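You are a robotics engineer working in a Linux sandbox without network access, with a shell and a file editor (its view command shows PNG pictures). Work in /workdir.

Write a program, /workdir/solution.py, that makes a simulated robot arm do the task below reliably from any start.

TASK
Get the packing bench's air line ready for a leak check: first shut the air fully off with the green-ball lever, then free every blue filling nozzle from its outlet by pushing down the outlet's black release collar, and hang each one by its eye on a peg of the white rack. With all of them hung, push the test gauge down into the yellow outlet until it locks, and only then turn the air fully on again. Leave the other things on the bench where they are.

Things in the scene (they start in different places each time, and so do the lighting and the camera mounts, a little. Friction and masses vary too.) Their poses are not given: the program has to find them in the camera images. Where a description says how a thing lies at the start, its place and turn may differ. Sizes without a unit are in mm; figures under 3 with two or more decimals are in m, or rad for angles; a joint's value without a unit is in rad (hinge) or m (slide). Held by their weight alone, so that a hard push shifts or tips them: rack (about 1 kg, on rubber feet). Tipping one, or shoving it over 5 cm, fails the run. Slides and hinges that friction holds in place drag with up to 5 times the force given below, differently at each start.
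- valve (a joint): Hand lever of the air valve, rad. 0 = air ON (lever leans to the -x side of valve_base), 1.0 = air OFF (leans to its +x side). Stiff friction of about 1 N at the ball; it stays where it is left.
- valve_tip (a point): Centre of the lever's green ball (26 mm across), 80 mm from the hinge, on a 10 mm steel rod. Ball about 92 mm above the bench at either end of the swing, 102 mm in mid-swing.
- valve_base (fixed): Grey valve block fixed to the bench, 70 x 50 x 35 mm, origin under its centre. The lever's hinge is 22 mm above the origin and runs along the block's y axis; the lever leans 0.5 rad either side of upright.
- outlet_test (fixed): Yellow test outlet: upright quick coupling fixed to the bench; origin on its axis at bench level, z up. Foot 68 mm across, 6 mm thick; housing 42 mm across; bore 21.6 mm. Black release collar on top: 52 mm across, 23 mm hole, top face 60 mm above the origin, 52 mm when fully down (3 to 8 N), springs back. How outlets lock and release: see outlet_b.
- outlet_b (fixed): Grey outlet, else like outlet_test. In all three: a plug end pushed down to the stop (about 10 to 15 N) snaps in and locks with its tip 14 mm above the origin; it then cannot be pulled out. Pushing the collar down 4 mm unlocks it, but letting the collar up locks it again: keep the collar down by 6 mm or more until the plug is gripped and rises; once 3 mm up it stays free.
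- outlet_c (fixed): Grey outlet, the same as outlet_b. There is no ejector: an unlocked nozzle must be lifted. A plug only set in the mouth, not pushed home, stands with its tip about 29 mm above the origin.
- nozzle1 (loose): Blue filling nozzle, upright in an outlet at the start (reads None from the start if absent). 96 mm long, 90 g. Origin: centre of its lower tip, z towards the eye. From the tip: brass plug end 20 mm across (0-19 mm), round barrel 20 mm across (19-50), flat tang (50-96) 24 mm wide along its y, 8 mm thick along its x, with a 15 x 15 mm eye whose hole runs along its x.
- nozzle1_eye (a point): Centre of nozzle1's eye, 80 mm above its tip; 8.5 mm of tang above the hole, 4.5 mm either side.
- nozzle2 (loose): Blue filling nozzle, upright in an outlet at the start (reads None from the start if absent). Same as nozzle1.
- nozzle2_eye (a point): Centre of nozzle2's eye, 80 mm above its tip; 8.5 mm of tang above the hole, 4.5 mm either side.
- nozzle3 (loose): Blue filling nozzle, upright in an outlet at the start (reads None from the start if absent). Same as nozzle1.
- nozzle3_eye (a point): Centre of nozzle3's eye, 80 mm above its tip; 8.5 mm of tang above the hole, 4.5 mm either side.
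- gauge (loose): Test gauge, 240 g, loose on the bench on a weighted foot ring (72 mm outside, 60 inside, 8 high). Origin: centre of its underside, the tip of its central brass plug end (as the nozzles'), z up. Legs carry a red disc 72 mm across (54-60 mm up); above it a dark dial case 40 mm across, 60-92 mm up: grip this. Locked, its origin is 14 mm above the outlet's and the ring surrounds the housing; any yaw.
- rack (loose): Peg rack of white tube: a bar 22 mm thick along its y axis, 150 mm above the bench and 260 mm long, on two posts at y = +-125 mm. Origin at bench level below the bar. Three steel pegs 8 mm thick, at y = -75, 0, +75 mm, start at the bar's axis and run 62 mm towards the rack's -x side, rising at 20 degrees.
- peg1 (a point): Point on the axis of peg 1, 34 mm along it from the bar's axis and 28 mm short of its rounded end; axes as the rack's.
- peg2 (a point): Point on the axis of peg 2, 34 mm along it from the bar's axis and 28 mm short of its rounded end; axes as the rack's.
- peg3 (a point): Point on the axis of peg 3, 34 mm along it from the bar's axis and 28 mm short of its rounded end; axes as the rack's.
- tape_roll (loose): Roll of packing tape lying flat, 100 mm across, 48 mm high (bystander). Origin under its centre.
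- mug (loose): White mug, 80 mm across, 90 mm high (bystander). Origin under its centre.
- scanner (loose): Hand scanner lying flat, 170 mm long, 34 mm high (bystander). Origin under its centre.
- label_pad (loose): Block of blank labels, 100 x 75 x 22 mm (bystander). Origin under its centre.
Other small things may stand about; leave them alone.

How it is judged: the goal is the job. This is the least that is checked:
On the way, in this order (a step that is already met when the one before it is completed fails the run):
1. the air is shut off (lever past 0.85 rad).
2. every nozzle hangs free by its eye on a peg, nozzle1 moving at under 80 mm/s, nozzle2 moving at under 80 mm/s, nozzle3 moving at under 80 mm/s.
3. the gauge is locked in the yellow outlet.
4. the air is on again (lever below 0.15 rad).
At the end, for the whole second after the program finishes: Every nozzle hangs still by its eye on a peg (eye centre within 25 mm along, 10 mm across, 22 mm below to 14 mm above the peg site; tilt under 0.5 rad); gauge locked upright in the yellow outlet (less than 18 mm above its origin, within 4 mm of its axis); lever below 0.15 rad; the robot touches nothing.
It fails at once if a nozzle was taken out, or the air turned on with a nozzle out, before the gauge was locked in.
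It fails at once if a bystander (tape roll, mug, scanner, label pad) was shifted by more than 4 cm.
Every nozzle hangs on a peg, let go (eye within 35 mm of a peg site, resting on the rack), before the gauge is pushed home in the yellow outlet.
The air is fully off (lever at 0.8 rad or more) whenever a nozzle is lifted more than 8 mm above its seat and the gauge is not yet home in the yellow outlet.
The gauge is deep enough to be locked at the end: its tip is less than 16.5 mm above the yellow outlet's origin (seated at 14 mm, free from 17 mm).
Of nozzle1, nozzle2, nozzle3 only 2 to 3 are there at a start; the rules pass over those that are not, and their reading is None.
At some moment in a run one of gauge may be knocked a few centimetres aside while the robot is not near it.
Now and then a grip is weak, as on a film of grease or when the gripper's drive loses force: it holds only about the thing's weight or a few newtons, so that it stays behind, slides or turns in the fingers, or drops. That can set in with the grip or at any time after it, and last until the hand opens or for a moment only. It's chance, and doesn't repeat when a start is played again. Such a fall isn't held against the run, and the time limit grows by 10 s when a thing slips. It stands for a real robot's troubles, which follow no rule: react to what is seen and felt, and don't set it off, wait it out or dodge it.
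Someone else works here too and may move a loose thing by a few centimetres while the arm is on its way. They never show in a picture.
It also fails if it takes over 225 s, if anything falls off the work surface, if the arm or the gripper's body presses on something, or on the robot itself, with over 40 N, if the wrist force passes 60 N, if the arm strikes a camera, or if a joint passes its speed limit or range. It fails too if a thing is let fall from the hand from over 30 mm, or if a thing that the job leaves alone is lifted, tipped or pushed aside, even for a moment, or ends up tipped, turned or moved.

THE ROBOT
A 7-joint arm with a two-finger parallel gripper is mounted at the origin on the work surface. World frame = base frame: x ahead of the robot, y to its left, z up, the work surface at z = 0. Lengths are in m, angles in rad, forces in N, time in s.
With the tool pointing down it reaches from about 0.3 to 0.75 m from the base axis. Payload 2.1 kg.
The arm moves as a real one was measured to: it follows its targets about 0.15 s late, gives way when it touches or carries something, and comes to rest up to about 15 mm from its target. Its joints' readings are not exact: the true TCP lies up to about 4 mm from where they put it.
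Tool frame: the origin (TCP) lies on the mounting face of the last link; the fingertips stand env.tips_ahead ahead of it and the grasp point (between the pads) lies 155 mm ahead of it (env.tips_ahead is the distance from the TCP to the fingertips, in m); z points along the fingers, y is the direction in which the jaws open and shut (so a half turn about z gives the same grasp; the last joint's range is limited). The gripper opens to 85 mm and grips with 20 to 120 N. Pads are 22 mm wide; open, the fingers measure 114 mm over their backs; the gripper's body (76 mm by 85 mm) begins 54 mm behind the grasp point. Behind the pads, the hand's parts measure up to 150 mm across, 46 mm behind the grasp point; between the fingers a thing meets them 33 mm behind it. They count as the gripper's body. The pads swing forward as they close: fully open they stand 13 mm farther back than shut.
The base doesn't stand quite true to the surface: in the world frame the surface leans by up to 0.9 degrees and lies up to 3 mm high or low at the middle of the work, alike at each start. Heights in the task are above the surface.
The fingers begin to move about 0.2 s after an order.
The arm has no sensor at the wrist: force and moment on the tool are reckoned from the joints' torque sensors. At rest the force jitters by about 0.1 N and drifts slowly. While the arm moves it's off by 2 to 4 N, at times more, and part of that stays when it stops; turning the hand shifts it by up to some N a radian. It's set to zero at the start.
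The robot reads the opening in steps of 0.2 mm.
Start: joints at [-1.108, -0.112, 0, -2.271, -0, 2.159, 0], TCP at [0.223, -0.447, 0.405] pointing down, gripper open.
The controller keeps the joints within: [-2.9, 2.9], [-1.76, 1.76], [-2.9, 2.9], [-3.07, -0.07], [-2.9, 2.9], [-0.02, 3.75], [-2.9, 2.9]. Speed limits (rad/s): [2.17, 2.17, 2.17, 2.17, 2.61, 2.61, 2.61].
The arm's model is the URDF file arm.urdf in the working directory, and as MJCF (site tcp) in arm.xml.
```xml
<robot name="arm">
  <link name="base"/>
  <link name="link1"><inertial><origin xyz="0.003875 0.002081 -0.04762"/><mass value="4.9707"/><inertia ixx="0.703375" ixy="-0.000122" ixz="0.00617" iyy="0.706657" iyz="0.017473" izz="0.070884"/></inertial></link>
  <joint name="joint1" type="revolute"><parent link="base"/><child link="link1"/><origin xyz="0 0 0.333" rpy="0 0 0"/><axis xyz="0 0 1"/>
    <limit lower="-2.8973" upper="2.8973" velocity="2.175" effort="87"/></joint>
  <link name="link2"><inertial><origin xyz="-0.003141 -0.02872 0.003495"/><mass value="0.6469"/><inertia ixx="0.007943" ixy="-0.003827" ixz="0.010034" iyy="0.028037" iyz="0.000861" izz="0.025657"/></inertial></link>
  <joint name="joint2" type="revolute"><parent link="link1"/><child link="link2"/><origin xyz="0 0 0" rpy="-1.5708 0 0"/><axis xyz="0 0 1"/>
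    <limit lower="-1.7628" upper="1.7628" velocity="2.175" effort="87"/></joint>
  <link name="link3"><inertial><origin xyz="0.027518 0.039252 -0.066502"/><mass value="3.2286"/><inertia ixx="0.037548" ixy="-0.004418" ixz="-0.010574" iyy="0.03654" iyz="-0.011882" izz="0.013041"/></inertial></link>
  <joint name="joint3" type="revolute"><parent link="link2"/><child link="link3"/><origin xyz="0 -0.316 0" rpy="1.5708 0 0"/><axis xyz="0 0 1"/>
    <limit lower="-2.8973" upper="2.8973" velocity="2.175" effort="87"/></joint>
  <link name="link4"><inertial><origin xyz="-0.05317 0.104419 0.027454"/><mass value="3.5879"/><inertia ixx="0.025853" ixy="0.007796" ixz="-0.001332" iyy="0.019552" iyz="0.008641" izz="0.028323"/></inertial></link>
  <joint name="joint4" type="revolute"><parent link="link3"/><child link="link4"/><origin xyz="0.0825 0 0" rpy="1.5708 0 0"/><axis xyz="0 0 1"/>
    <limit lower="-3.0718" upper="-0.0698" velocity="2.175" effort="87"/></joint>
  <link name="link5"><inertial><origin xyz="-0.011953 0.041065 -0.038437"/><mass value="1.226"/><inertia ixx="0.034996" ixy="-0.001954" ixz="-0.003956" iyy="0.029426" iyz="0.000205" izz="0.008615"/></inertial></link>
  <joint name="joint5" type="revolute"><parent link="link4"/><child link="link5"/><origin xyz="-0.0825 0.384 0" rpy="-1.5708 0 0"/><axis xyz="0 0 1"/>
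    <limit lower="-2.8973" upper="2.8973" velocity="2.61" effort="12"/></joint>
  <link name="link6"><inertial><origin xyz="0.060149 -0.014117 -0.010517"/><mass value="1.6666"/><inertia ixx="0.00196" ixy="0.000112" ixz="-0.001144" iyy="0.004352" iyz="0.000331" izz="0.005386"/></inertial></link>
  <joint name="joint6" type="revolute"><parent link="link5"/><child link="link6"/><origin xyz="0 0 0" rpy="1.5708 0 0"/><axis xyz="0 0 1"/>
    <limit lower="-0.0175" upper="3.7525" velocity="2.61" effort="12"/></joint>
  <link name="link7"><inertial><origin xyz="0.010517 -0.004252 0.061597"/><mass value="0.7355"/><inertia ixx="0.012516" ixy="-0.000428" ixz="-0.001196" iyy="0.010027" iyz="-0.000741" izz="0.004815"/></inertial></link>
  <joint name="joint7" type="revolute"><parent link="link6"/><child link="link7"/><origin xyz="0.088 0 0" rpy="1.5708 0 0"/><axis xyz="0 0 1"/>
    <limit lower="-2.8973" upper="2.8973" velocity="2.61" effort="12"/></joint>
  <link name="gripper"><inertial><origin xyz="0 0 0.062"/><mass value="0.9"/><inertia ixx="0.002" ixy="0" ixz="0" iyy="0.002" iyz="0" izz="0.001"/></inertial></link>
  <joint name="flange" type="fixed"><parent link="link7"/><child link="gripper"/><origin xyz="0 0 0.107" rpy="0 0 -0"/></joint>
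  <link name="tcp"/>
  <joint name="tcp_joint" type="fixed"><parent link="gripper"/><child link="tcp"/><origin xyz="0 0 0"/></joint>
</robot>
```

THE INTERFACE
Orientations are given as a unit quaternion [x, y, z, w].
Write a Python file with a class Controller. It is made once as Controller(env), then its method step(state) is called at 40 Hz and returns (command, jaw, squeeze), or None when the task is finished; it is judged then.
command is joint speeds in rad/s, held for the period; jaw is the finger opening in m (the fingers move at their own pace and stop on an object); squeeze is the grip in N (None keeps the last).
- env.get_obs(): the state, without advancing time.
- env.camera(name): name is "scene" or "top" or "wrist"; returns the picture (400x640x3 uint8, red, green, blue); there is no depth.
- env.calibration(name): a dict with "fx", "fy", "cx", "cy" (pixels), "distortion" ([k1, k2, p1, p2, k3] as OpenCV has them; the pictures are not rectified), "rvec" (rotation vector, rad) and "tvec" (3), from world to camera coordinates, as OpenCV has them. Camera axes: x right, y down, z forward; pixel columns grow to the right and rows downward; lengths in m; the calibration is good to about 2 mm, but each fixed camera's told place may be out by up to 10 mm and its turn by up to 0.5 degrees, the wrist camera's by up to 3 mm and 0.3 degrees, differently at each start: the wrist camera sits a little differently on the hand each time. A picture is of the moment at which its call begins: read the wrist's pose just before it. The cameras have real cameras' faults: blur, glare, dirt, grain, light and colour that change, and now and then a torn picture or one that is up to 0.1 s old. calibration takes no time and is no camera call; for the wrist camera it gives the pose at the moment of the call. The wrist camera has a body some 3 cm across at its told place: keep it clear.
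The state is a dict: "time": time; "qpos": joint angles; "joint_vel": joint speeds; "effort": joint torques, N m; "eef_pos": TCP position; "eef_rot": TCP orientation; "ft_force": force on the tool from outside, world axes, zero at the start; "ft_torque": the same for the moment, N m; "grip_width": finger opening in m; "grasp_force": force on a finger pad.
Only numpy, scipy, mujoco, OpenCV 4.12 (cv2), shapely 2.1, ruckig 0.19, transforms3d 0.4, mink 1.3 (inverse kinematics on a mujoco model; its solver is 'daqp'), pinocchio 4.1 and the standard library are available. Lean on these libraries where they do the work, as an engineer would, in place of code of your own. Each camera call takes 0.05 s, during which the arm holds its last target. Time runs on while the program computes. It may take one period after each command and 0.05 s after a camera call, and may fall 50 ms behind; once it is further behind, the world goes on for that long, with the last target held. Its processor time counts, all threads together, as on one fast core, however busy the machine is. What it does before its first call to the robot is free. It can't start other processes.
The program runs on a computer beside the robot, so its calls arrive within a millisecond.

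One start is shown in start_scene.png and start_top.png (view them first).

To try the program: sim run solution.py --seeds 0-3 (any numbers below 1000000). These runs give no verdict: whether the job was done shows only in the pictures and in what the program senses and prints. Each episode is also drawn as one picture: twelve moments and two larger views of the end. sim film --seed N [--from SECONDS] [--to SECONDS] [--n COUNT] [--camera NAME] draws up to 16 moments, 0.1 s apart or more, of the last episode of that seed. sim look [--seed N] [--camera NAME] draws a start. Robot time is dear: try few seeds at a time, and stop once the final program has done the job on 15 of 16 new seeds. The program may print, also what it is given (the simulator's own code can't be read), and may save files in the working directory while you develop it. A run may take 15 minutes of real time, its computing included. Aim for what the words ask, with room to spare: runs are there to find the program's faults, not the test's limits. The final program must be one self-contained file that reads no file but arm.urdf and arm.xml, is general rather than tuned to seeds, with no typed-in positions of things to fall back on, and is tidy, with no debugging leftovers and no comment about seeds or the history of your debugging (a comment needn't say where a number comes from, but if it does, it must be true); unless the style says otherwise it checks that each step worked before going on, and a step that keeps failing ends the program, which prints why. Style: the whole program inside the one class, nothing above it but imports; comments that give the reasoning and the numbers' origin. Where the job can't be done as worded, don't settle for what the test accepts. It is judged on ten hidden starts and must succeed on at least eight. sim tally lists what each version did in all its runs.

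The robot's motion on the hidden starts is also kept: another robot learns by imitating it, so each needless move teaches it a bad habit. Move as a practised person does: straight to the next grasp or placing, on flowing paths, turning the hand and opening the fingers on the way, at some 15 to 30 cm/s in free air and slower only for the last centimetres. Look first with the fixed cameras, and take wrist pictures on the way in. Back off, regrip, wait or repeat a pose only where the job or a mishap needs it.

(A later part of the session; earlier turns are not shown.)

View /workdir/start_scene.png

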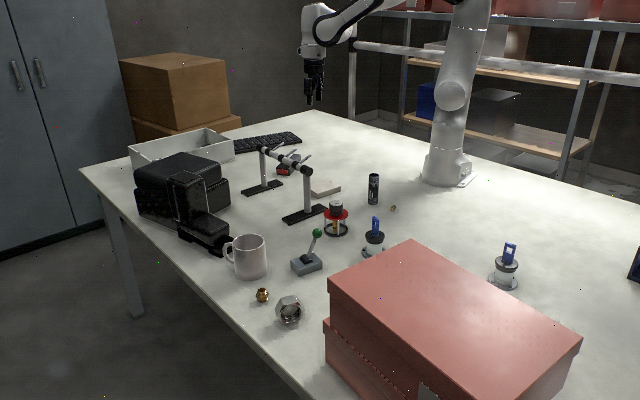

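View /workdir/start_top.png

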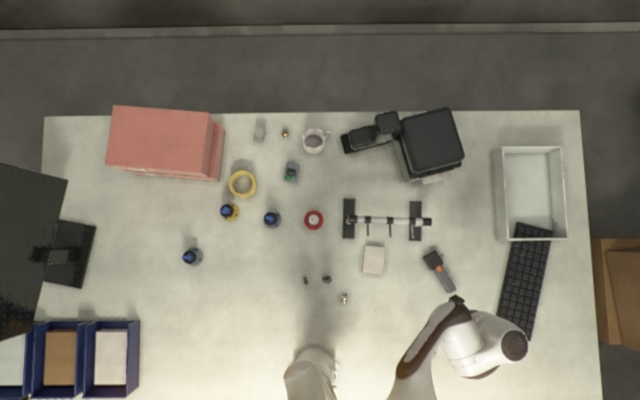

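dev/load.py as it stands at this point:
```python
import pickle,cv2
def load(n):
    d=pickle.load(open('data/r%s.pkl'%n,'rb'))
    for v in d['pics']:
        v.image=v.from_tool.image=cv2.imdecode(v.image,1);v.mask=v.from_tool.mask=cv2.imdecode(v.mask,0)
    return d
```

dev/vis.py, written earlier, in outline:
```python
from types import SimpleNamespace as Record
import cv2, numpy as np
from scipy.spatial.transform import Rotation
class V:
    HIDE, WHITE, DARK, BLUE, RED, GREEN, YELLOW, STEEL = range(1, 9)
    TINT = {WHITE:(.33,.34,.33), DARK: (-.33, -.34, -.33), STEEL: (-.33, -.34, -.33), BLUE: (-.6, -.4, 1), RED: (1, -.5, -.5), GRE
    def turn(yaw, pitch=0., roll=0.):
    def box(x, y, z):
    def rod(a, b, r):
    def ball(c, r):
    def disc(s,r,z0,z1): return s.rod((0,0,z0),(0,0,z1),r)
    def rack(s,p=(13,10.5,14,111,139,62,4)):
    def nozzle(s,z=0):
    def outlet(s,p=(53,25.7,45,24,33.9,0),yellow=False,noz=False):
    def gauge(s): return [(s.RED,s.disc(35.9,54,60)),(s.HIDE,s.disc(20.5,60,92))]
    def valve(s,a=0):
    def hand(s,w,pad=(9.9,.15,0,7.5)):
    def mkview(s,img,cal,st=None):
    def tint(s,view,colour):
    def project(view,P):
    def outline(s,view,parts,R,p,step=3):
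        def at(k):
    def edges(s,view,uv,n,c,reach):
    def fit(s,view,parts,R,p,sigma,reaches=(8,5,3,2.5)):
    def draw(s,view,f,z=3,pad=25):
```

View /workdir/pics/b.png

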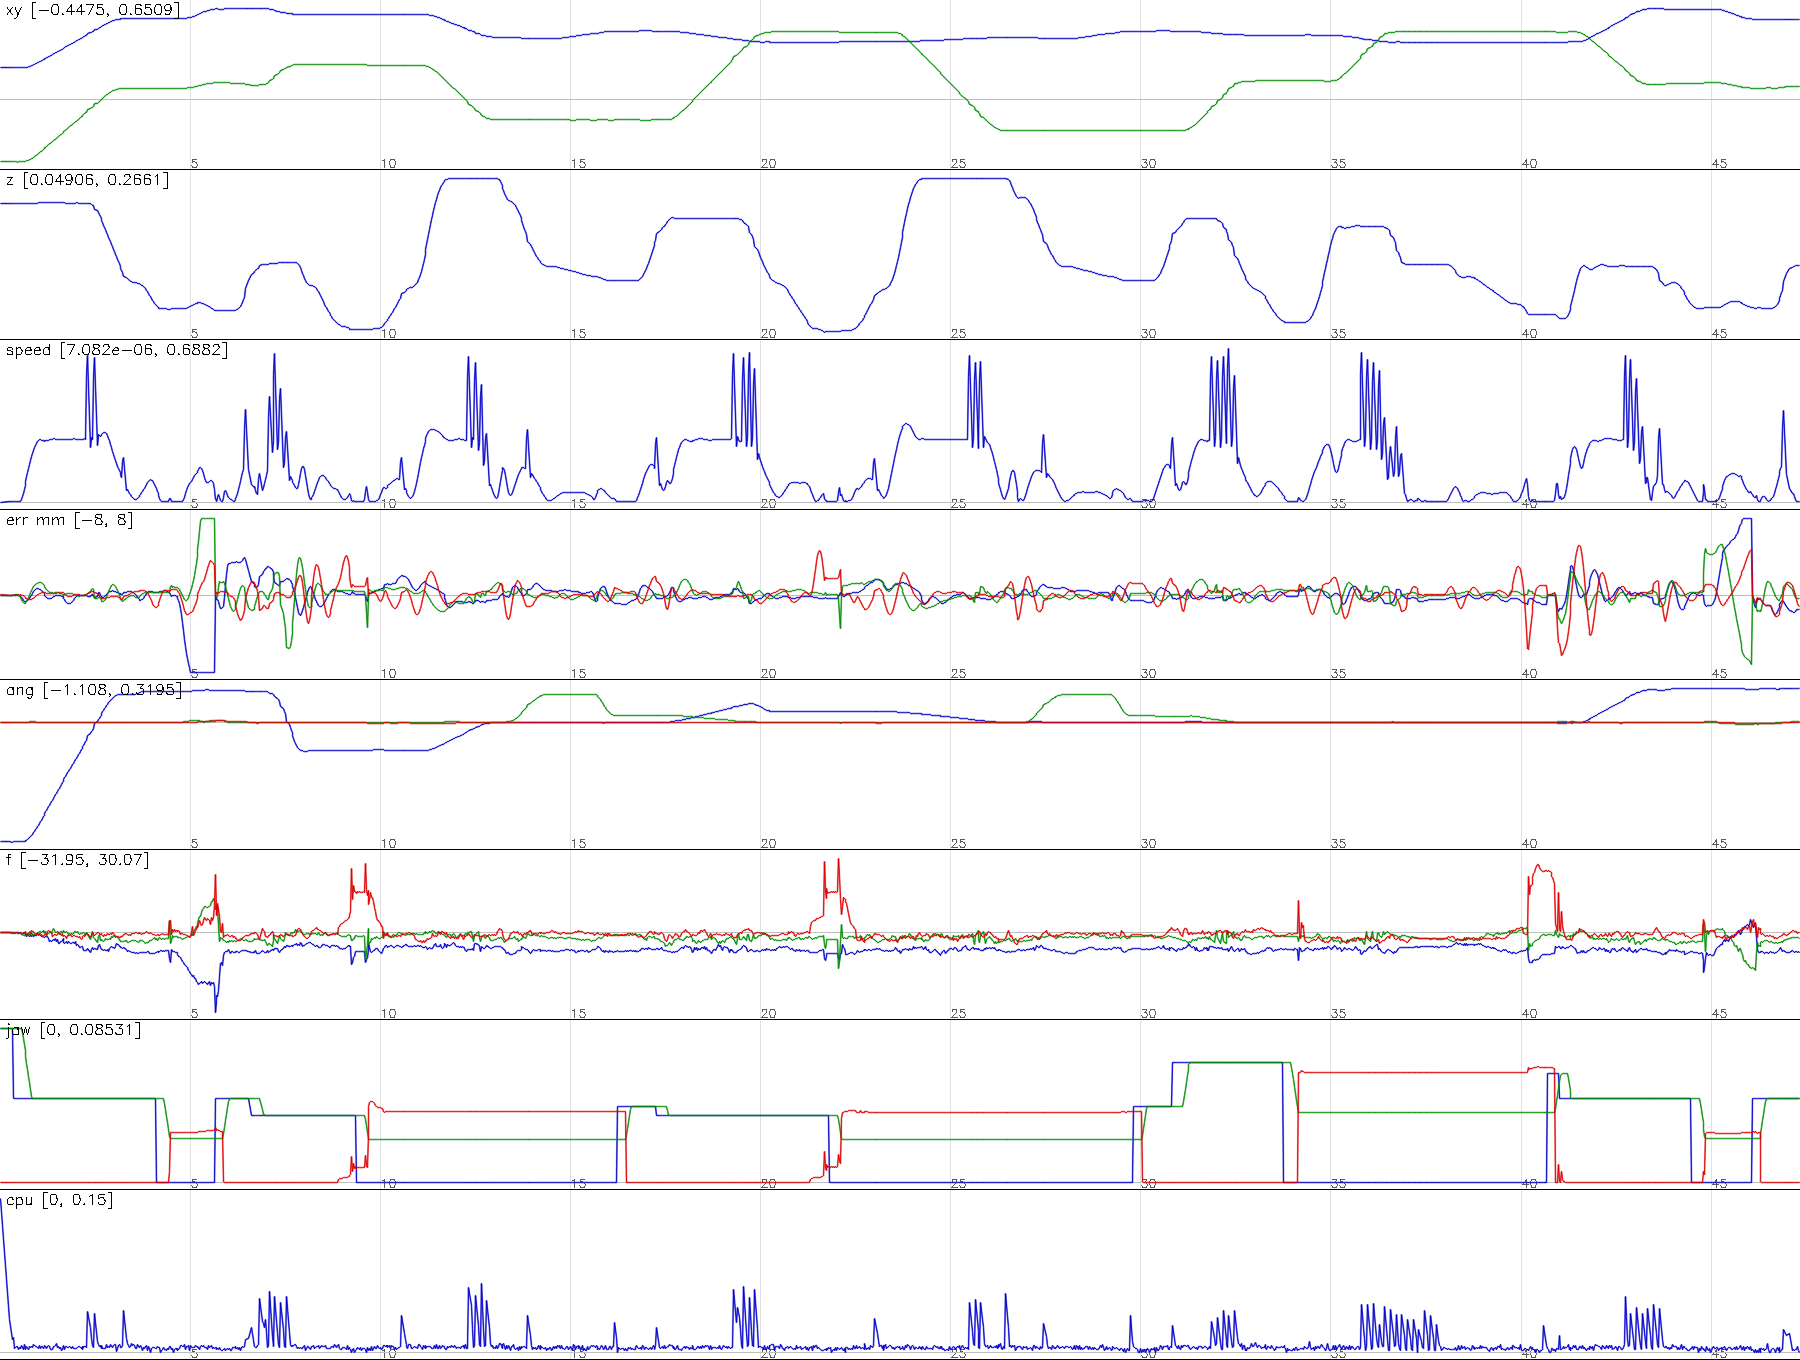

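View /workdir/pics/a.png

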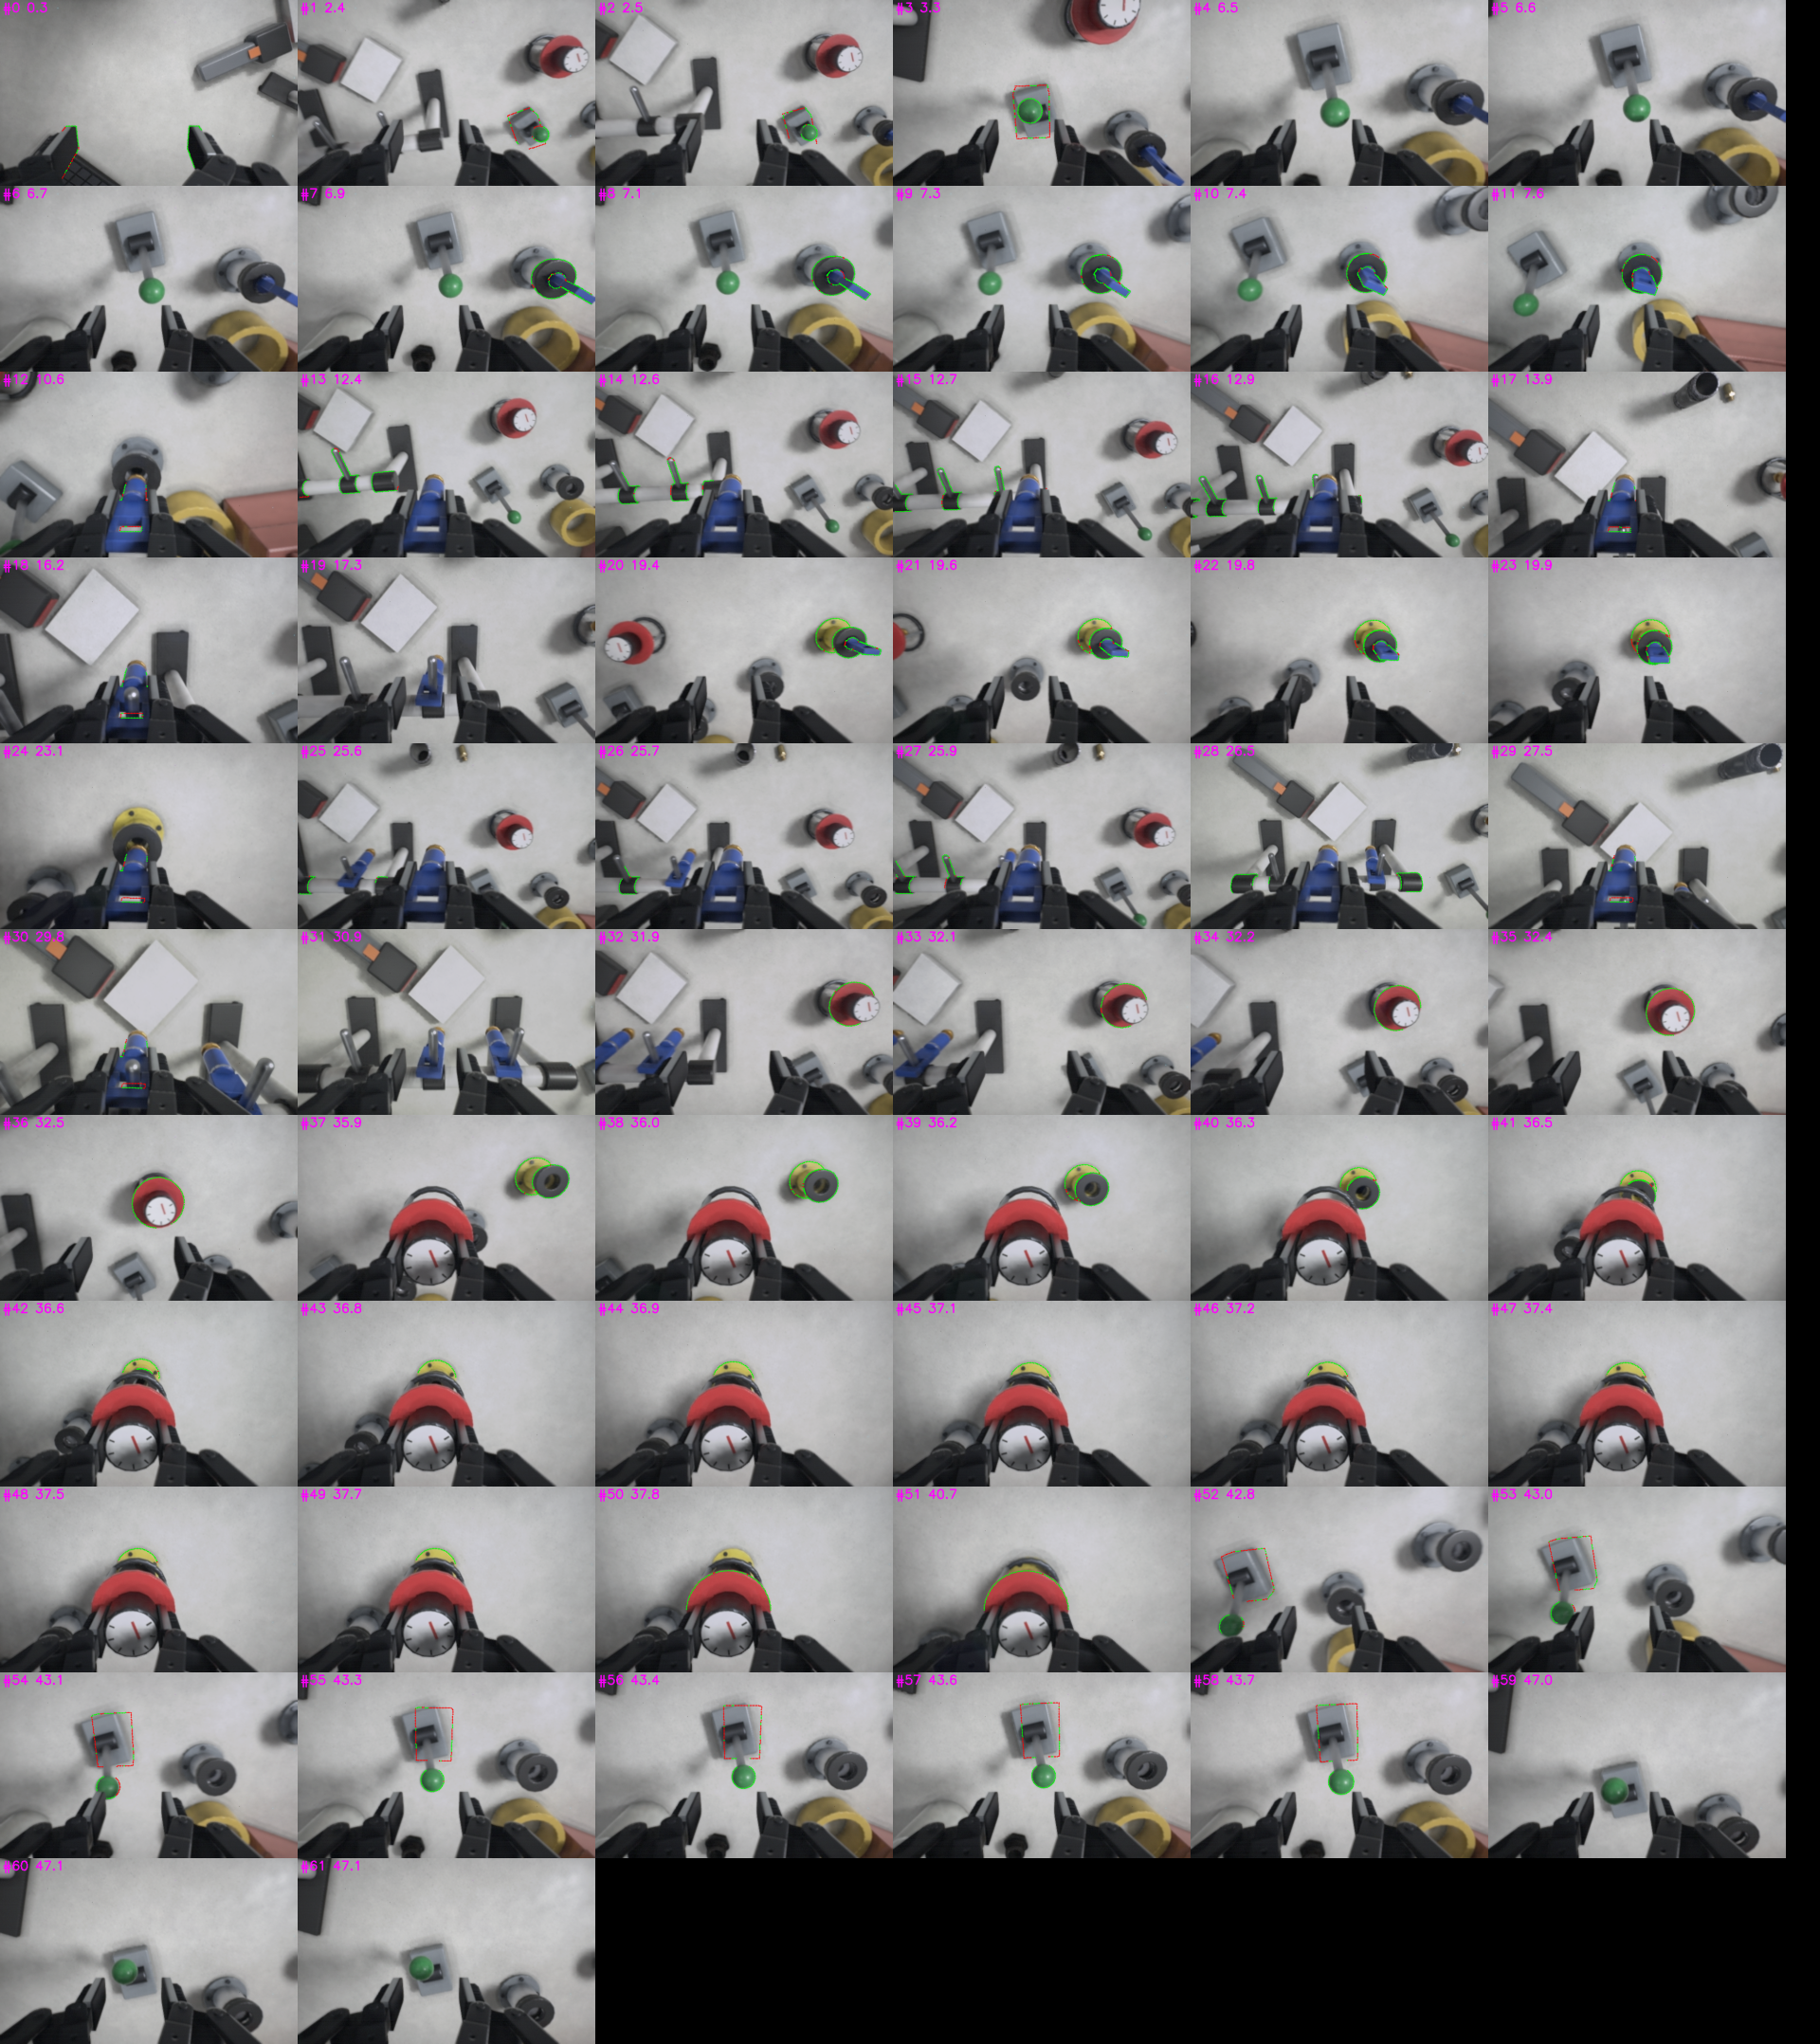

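```bash
cd /workdir; python3 - <<'E'
import sys;sys.path.insert(0,'dev')
from load import *;from vis import sheet;import numpy as np
d=load(0);L=[]
F={f.n:f for f in d['fits']}
for n in(12,16,18,24,28,30):
    v=d['pics'][n];im=cv2.resize(np.clip(v.image*(230/v.bench),0,255).astype('u1'),None,fx=3,fy=3,interpolation=cv2.INTER_CUBIC)
    f=F[n].fit
    for u,h in zip(f.pixels,f.hit):cv2.circle(im,tuple(np.rint(u*3+1).astype(int)),1,(0,255,0) if h>.4 else (255,0,0),-1)
    L.append(im[600:,540:1170])
v=d['pics'][50];L.append(cv2.resize(v.image[120:,150:420],None,fx=2.3,fy=2.3,interpolation=cv2.INTER_CUBIC))
v=d['pics'][19];L.append(cv2.resize(v.image[160:,150:420],None,fx=2.3,fy=2.3,interpolation=cv2.INTER_CUBIC))
v=d['pics'][4];L.append(cv2.resize(v.image[40:310,150:420],None,fx=2.3,fy=2.3,interpolation=cv2.INTER_CUBIC))
sheet(L,'pics/a.png')
for l in d['log']:
    if 9.0<l['t']<10.2 or 21.9<l['t']<22.4:print('%.3f'%l['t'],np.round(l['pose'][:3]*1e3,1),np.round(l['st']['ft_force'],1),round(l['st']['grip_width']*1e3,1),round(l['st']['grasp_force'],1))
E
python3 dev/rep.py 1 0 8 | cut -c1-150; cp pics/a.png pics/c.png;
```

```text
9.008 [606.8 247.2  57.1] [-6.6 -1.6  3.9] 37.0 2.2
9.033 [606.7 247.2  56.8] [-6.4 -1.6  4.2] 37.0 2.3
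9.058 [606.7 247.2  56.5] [-6.4 -1.4  4.5] 37.0 2.3
9.083 [606.6 247.2  56.3] [-6.3 -1.5  4.8] 37.0 2.4
9.108 [606.6 247.2  55.9] [-5.9 -1.5  5. ] 37.0 2.5
9.133 [606.6 247.1  55.4] [-5.7 -1.2  5.5] 37.0 2.7
9.158 [606.5 247.1  54.8] [-5.3 -0.9  5.9] 37.0 2.9
9.183 [606.5 247.1  54.1] [-5.5 -1.2  6.6] 37.0 3.1
9.208 [606.5 247.1  53.2] [-5.3 -1.3  7.1] 37.0 3.3
9.233 [606.5 247.1  52.3] [-5.5 -1.2  8.6] 37.0 4.3
9.258 [606.7 247.1  51.9] [-12.9  -3.1  25.9] 37.0 14.1
9.283 [606.8 247.2  52.2] [-12.   -3.2  13.2] 37.0 5.6
9.308 [606.7 247.1  52. ] [-10.2  -2.4  19.1] 37.0 10.0
9.333 [606.6 247.1  52. ] [-9.5 -2.2 16.5] 37.0 7.6
9.358 [606.5 247.   52. ] [-7.5 -1.2 16.8] 37.0 8.4
9.383 [606.5 247.   52. ] [-7.5 -1.2 15.9] 37.0 7.7
9.408 [606.5 247.   52. ] [-7.6 -1.4 16.6] 37.0 8.2
9.433 [606.5 247.   52. ] [-7.7 -1.5 16.1] 37.0 7.8
9.458 [606.5 247.   52. ] [-7.6 -1.5 16.5] 37.0 8.2
9.483 [606.5 247.   52. ] [-7.6 -1.4 16.1] 37.0 7.9
9.508 [606.5 247.   52. ] [-7.5 -1.5 16.2] 37.0 8.1
9.533 [606.5 247.   52. ] [-7.5 -1.6 16. ] 37.0 7.9
9.558 [606.5 247.   52. ] [-7.5 -1.3 16.4] 37.0 8.1
9.583 [606.5 247.   52. ] [-7.7 -1.6 16.2] 37.0 7.9
9.608 [606.4 246.6  52.1] [-12.  -10.7  27.8] 34.7 14.7
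9.633 [606.  244.8  52.6] [-10.8  -7.9  17.3] 31.3 8.5
9.658 [605.7 243.3  52.9] [-10.   -5.1  15.1] 27.6 7.8
9.683 [605.9 242.8  53. ] [-6.7  1.8 17.1] 24.1 26.1
9.708 [606.1 243.3  53.3] [-4.3 -4.7 11.3] 23.4 41.6
9.733 [606.1 243.3  53.2] [-6.1 -4.  13.4] 23.4 44.1
9.758 [606.1 243.3  53.2] [-7.5 -4.  16.2] 23.4 44.6
9.783 [606.2 243.1  53.2] [-7.9 -2.5 14.4] 23.4 44.5
9.808 [606.2 243.2  53.2] [-7.7 -2.6 14.4] 23.4 44.4
9.833 [606.2 243.2  53.3] [-7.2 -2.3 12.5] 23.4 44.1
9.858 [606.3 243.2  53.4] [-7.2 -2.  10.2] 23.4 43.3
9.883 [606.3 243.2  53.5] [-6.5 -2.5  8.3] 23.4 42.6
9.908 [606.4 243.2  53.6] [-6.4 -1.7  6. ] 23.4 41.6
9.933 [606.4 243.2  53.7] [-6.5 -1.8  5. ] 23.4 41.5
9.958 [606.5 243.3  53.9] [-7.2 -2.3  4.8] 23.4 41.4
9.983 [606.5 243.3  54.3] [-7.4 -2.3  4.2] 23.4 41.2
10.008 [606.6 243.3  54.9] [-7.9 -2.5  3.6] 23.4 41.0
10.033 [606.6 243.3  55.8] [-8.3 -1.9  2.6] 23.4 40.7
10.058 [606.6 243.3  57.1] [-7.6 -1.4  2.5] 23.4 40.7
10.083 [606.6 243.3  58.6] [-6.2  0.3 -2.4] 23.4 39.1
10.108 [607.  243.6  60.3] [-5.9 -0.5 -0.2] 23.4 38.7
10.133 [607.  243.6  61.9] [-5.3 -0.8 -1.2] 23.4 38.8
10.158 [607.  243.5  63.4] [-5.3 -0.3 -1.2] 23.4 39.0
10.183 [607.1 243.5  64.9] [-5.7 -0.8  0.1] 23.4 39.0
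21.908 [408.1 480.7  49.2] [-8.5 -2.8 16.2] 37.0 8.2
21.933 [408.1 480.7  49.2] [-8.5 -2.7 16.6] 37.0 8.4
21.958 [408.1 480.7  49.2] [-8.4 -2.6 16.1] 37.0 8.1
21.983 [408.1 480.7  49.2] [-8.6 -2.7 16.5] 37.0 8.4
22.008 [408.1 480.7  49.2] [-8.5 -2.7 16.2] 37.0 8.1
22.033 [408.1 480.7  49.2] [-8.5 -2.7 16.6] 37.0 8.4
22.058 [408.3 480.3  49.3] [-10.5 -14.2  30.1] 34.9 15.4
22.083 [408.5 478.6  49.8] [-11.2 -11.6  22.6] 31.3 11.8
22.108 [408.8 477.2  50.2] [-8.3 -3.3 13.9] 27.6 10.3
22.133 [409.3 477.8  50.7] [-8.3  3.1  7.2] 24.1 35.3
22.158 [409.2 478.6  50.9] [-4.7 -2.1 10.6] 23.7 38.5
22.183 [409.2 478.7  50.7] [-6.1 -2.5 14.2] 23.7 38.6
22.208 [409.2 478.7  50.7] [-6.6 -2.1 13.9] 23.7 39.1
22.233 [409.3 478.7  50.8] [-7.9 -2.3 13.4] 23.7 38.9
22.258 [409.4 478.8  50.8] [-8.6 -2.5 12.4] 23.7 39.0
22.283 [409.4 478.8  50.9] [-8.9 -2.3 11.7] 23.7 39.1
22.308 [409.4 478.8  50.9] [-8.6 -2.2  9.8] 23.7 39.3
22.333 [409.5 478.8  51.1] [-8.3 -1.7  7.8] 23.7 39.5
22.358 [409.5 478.9  51.2] [-8.3 -1.4  5.9] 23.7 39.7
22.383 [409.5 478.9  51.4] [-8.1 -1.4  4. ] 23.5 39.8
mount [1.1 1.5 0.2]
  2.3 #1 valve  1 v0.28 est [545.7  52.9  59.6] [-2.4  0.4  0. ] fit-est [-0.9 -9.4 -1.4] 0.48 n114 sq [ 2.2  3.3 -0.3] sz0.0 sh [-0.1  0.2  5.7]
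  2.4 #2 valve  1 v0.28 est [545.8  49.   59.6] [-2.3  0.9  0.1] fit-est [-2.1 -5.1 -0.7] 0.48 n112 sq [ 1.9  9.9 -0.4] sz0.0 sh [ 0.   1.7 14.1]
  2.6 #3 valve  1 v0.29 est [545.5  47.8  60. ] [-2.4  1.1  0.1] fit-est [-2.6 -4.3  2.3] 0.50 n97 sq [ 1.4 12.6 -0.5] sz-0.0 sh [ 0.4  1.6 17.9]
  2.7 #4 valve  1 v0.29 est [545.4  46.2  59.7] [-1.9  1.4 -0. ] fit-est [ 0.2  0.1 -3.4] 0.53 n112 sq [-0.  15.2 -0.6] sz0.0 sh [ 0.4  0.2 22.4]
  3.0 #5 valve  1 v0.15 est [545.1  45.1  59.5] [-2.2  1.6 -0.1] fit-est [-0.6  0.1 -1.1] 0.46 n164 sq [-1.9 16.3 -0.9] sz0.0 sh [ 0.3 -0.3 25.3]
```

```bash
cd /workdir; python3 - <<'E'
import sys;sys.path.insert(0,'dev')
from load import *;from vis import sheet;import numpy as np
d=load(0);L=[]
F={f.n:f for f in d['fits']}
for n in(12,17,18,24,29,30):
    v=d['pics'][n];im=cv2.resize(np.clip(v.image*(230/v.bench),0,255).astype('u1'),None,fx=3,fy=3,interpolation=cv2.INTER_CUBIC)
    f=F[n].fit
    for u,h in zip(f.pixels,f.hit):cv2.circle(im,tuple(np.rint(u*3+1).astype(int)),1,(0,255,0) if h>.4 else (255,0,0),-1)
    L.append(im[600:,540:1170])
v=d['pics'][50];L.append(cv2.resize(v.image[120:,150:420],None,fx=2.3,fy=2.3,interpolation=cv2.INTER_CUBIC))
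v=d['pics'][19];L.append(cv2.resize(v.image[160:,150:420],None,fx=2.3,fy=2.3,interpolation=cv2.INTER_CUBIC))
v=d['pics'][4];L.append(cv2.resize(v.image[40:310,150:420],None,fx=2.3,fy=2.3,interpolation=cv2.INTER_CUBIC))
sheet(L,'pics/a.png')
E
```

View /workdir/pics/a.png

View /workdir/pics/c.png

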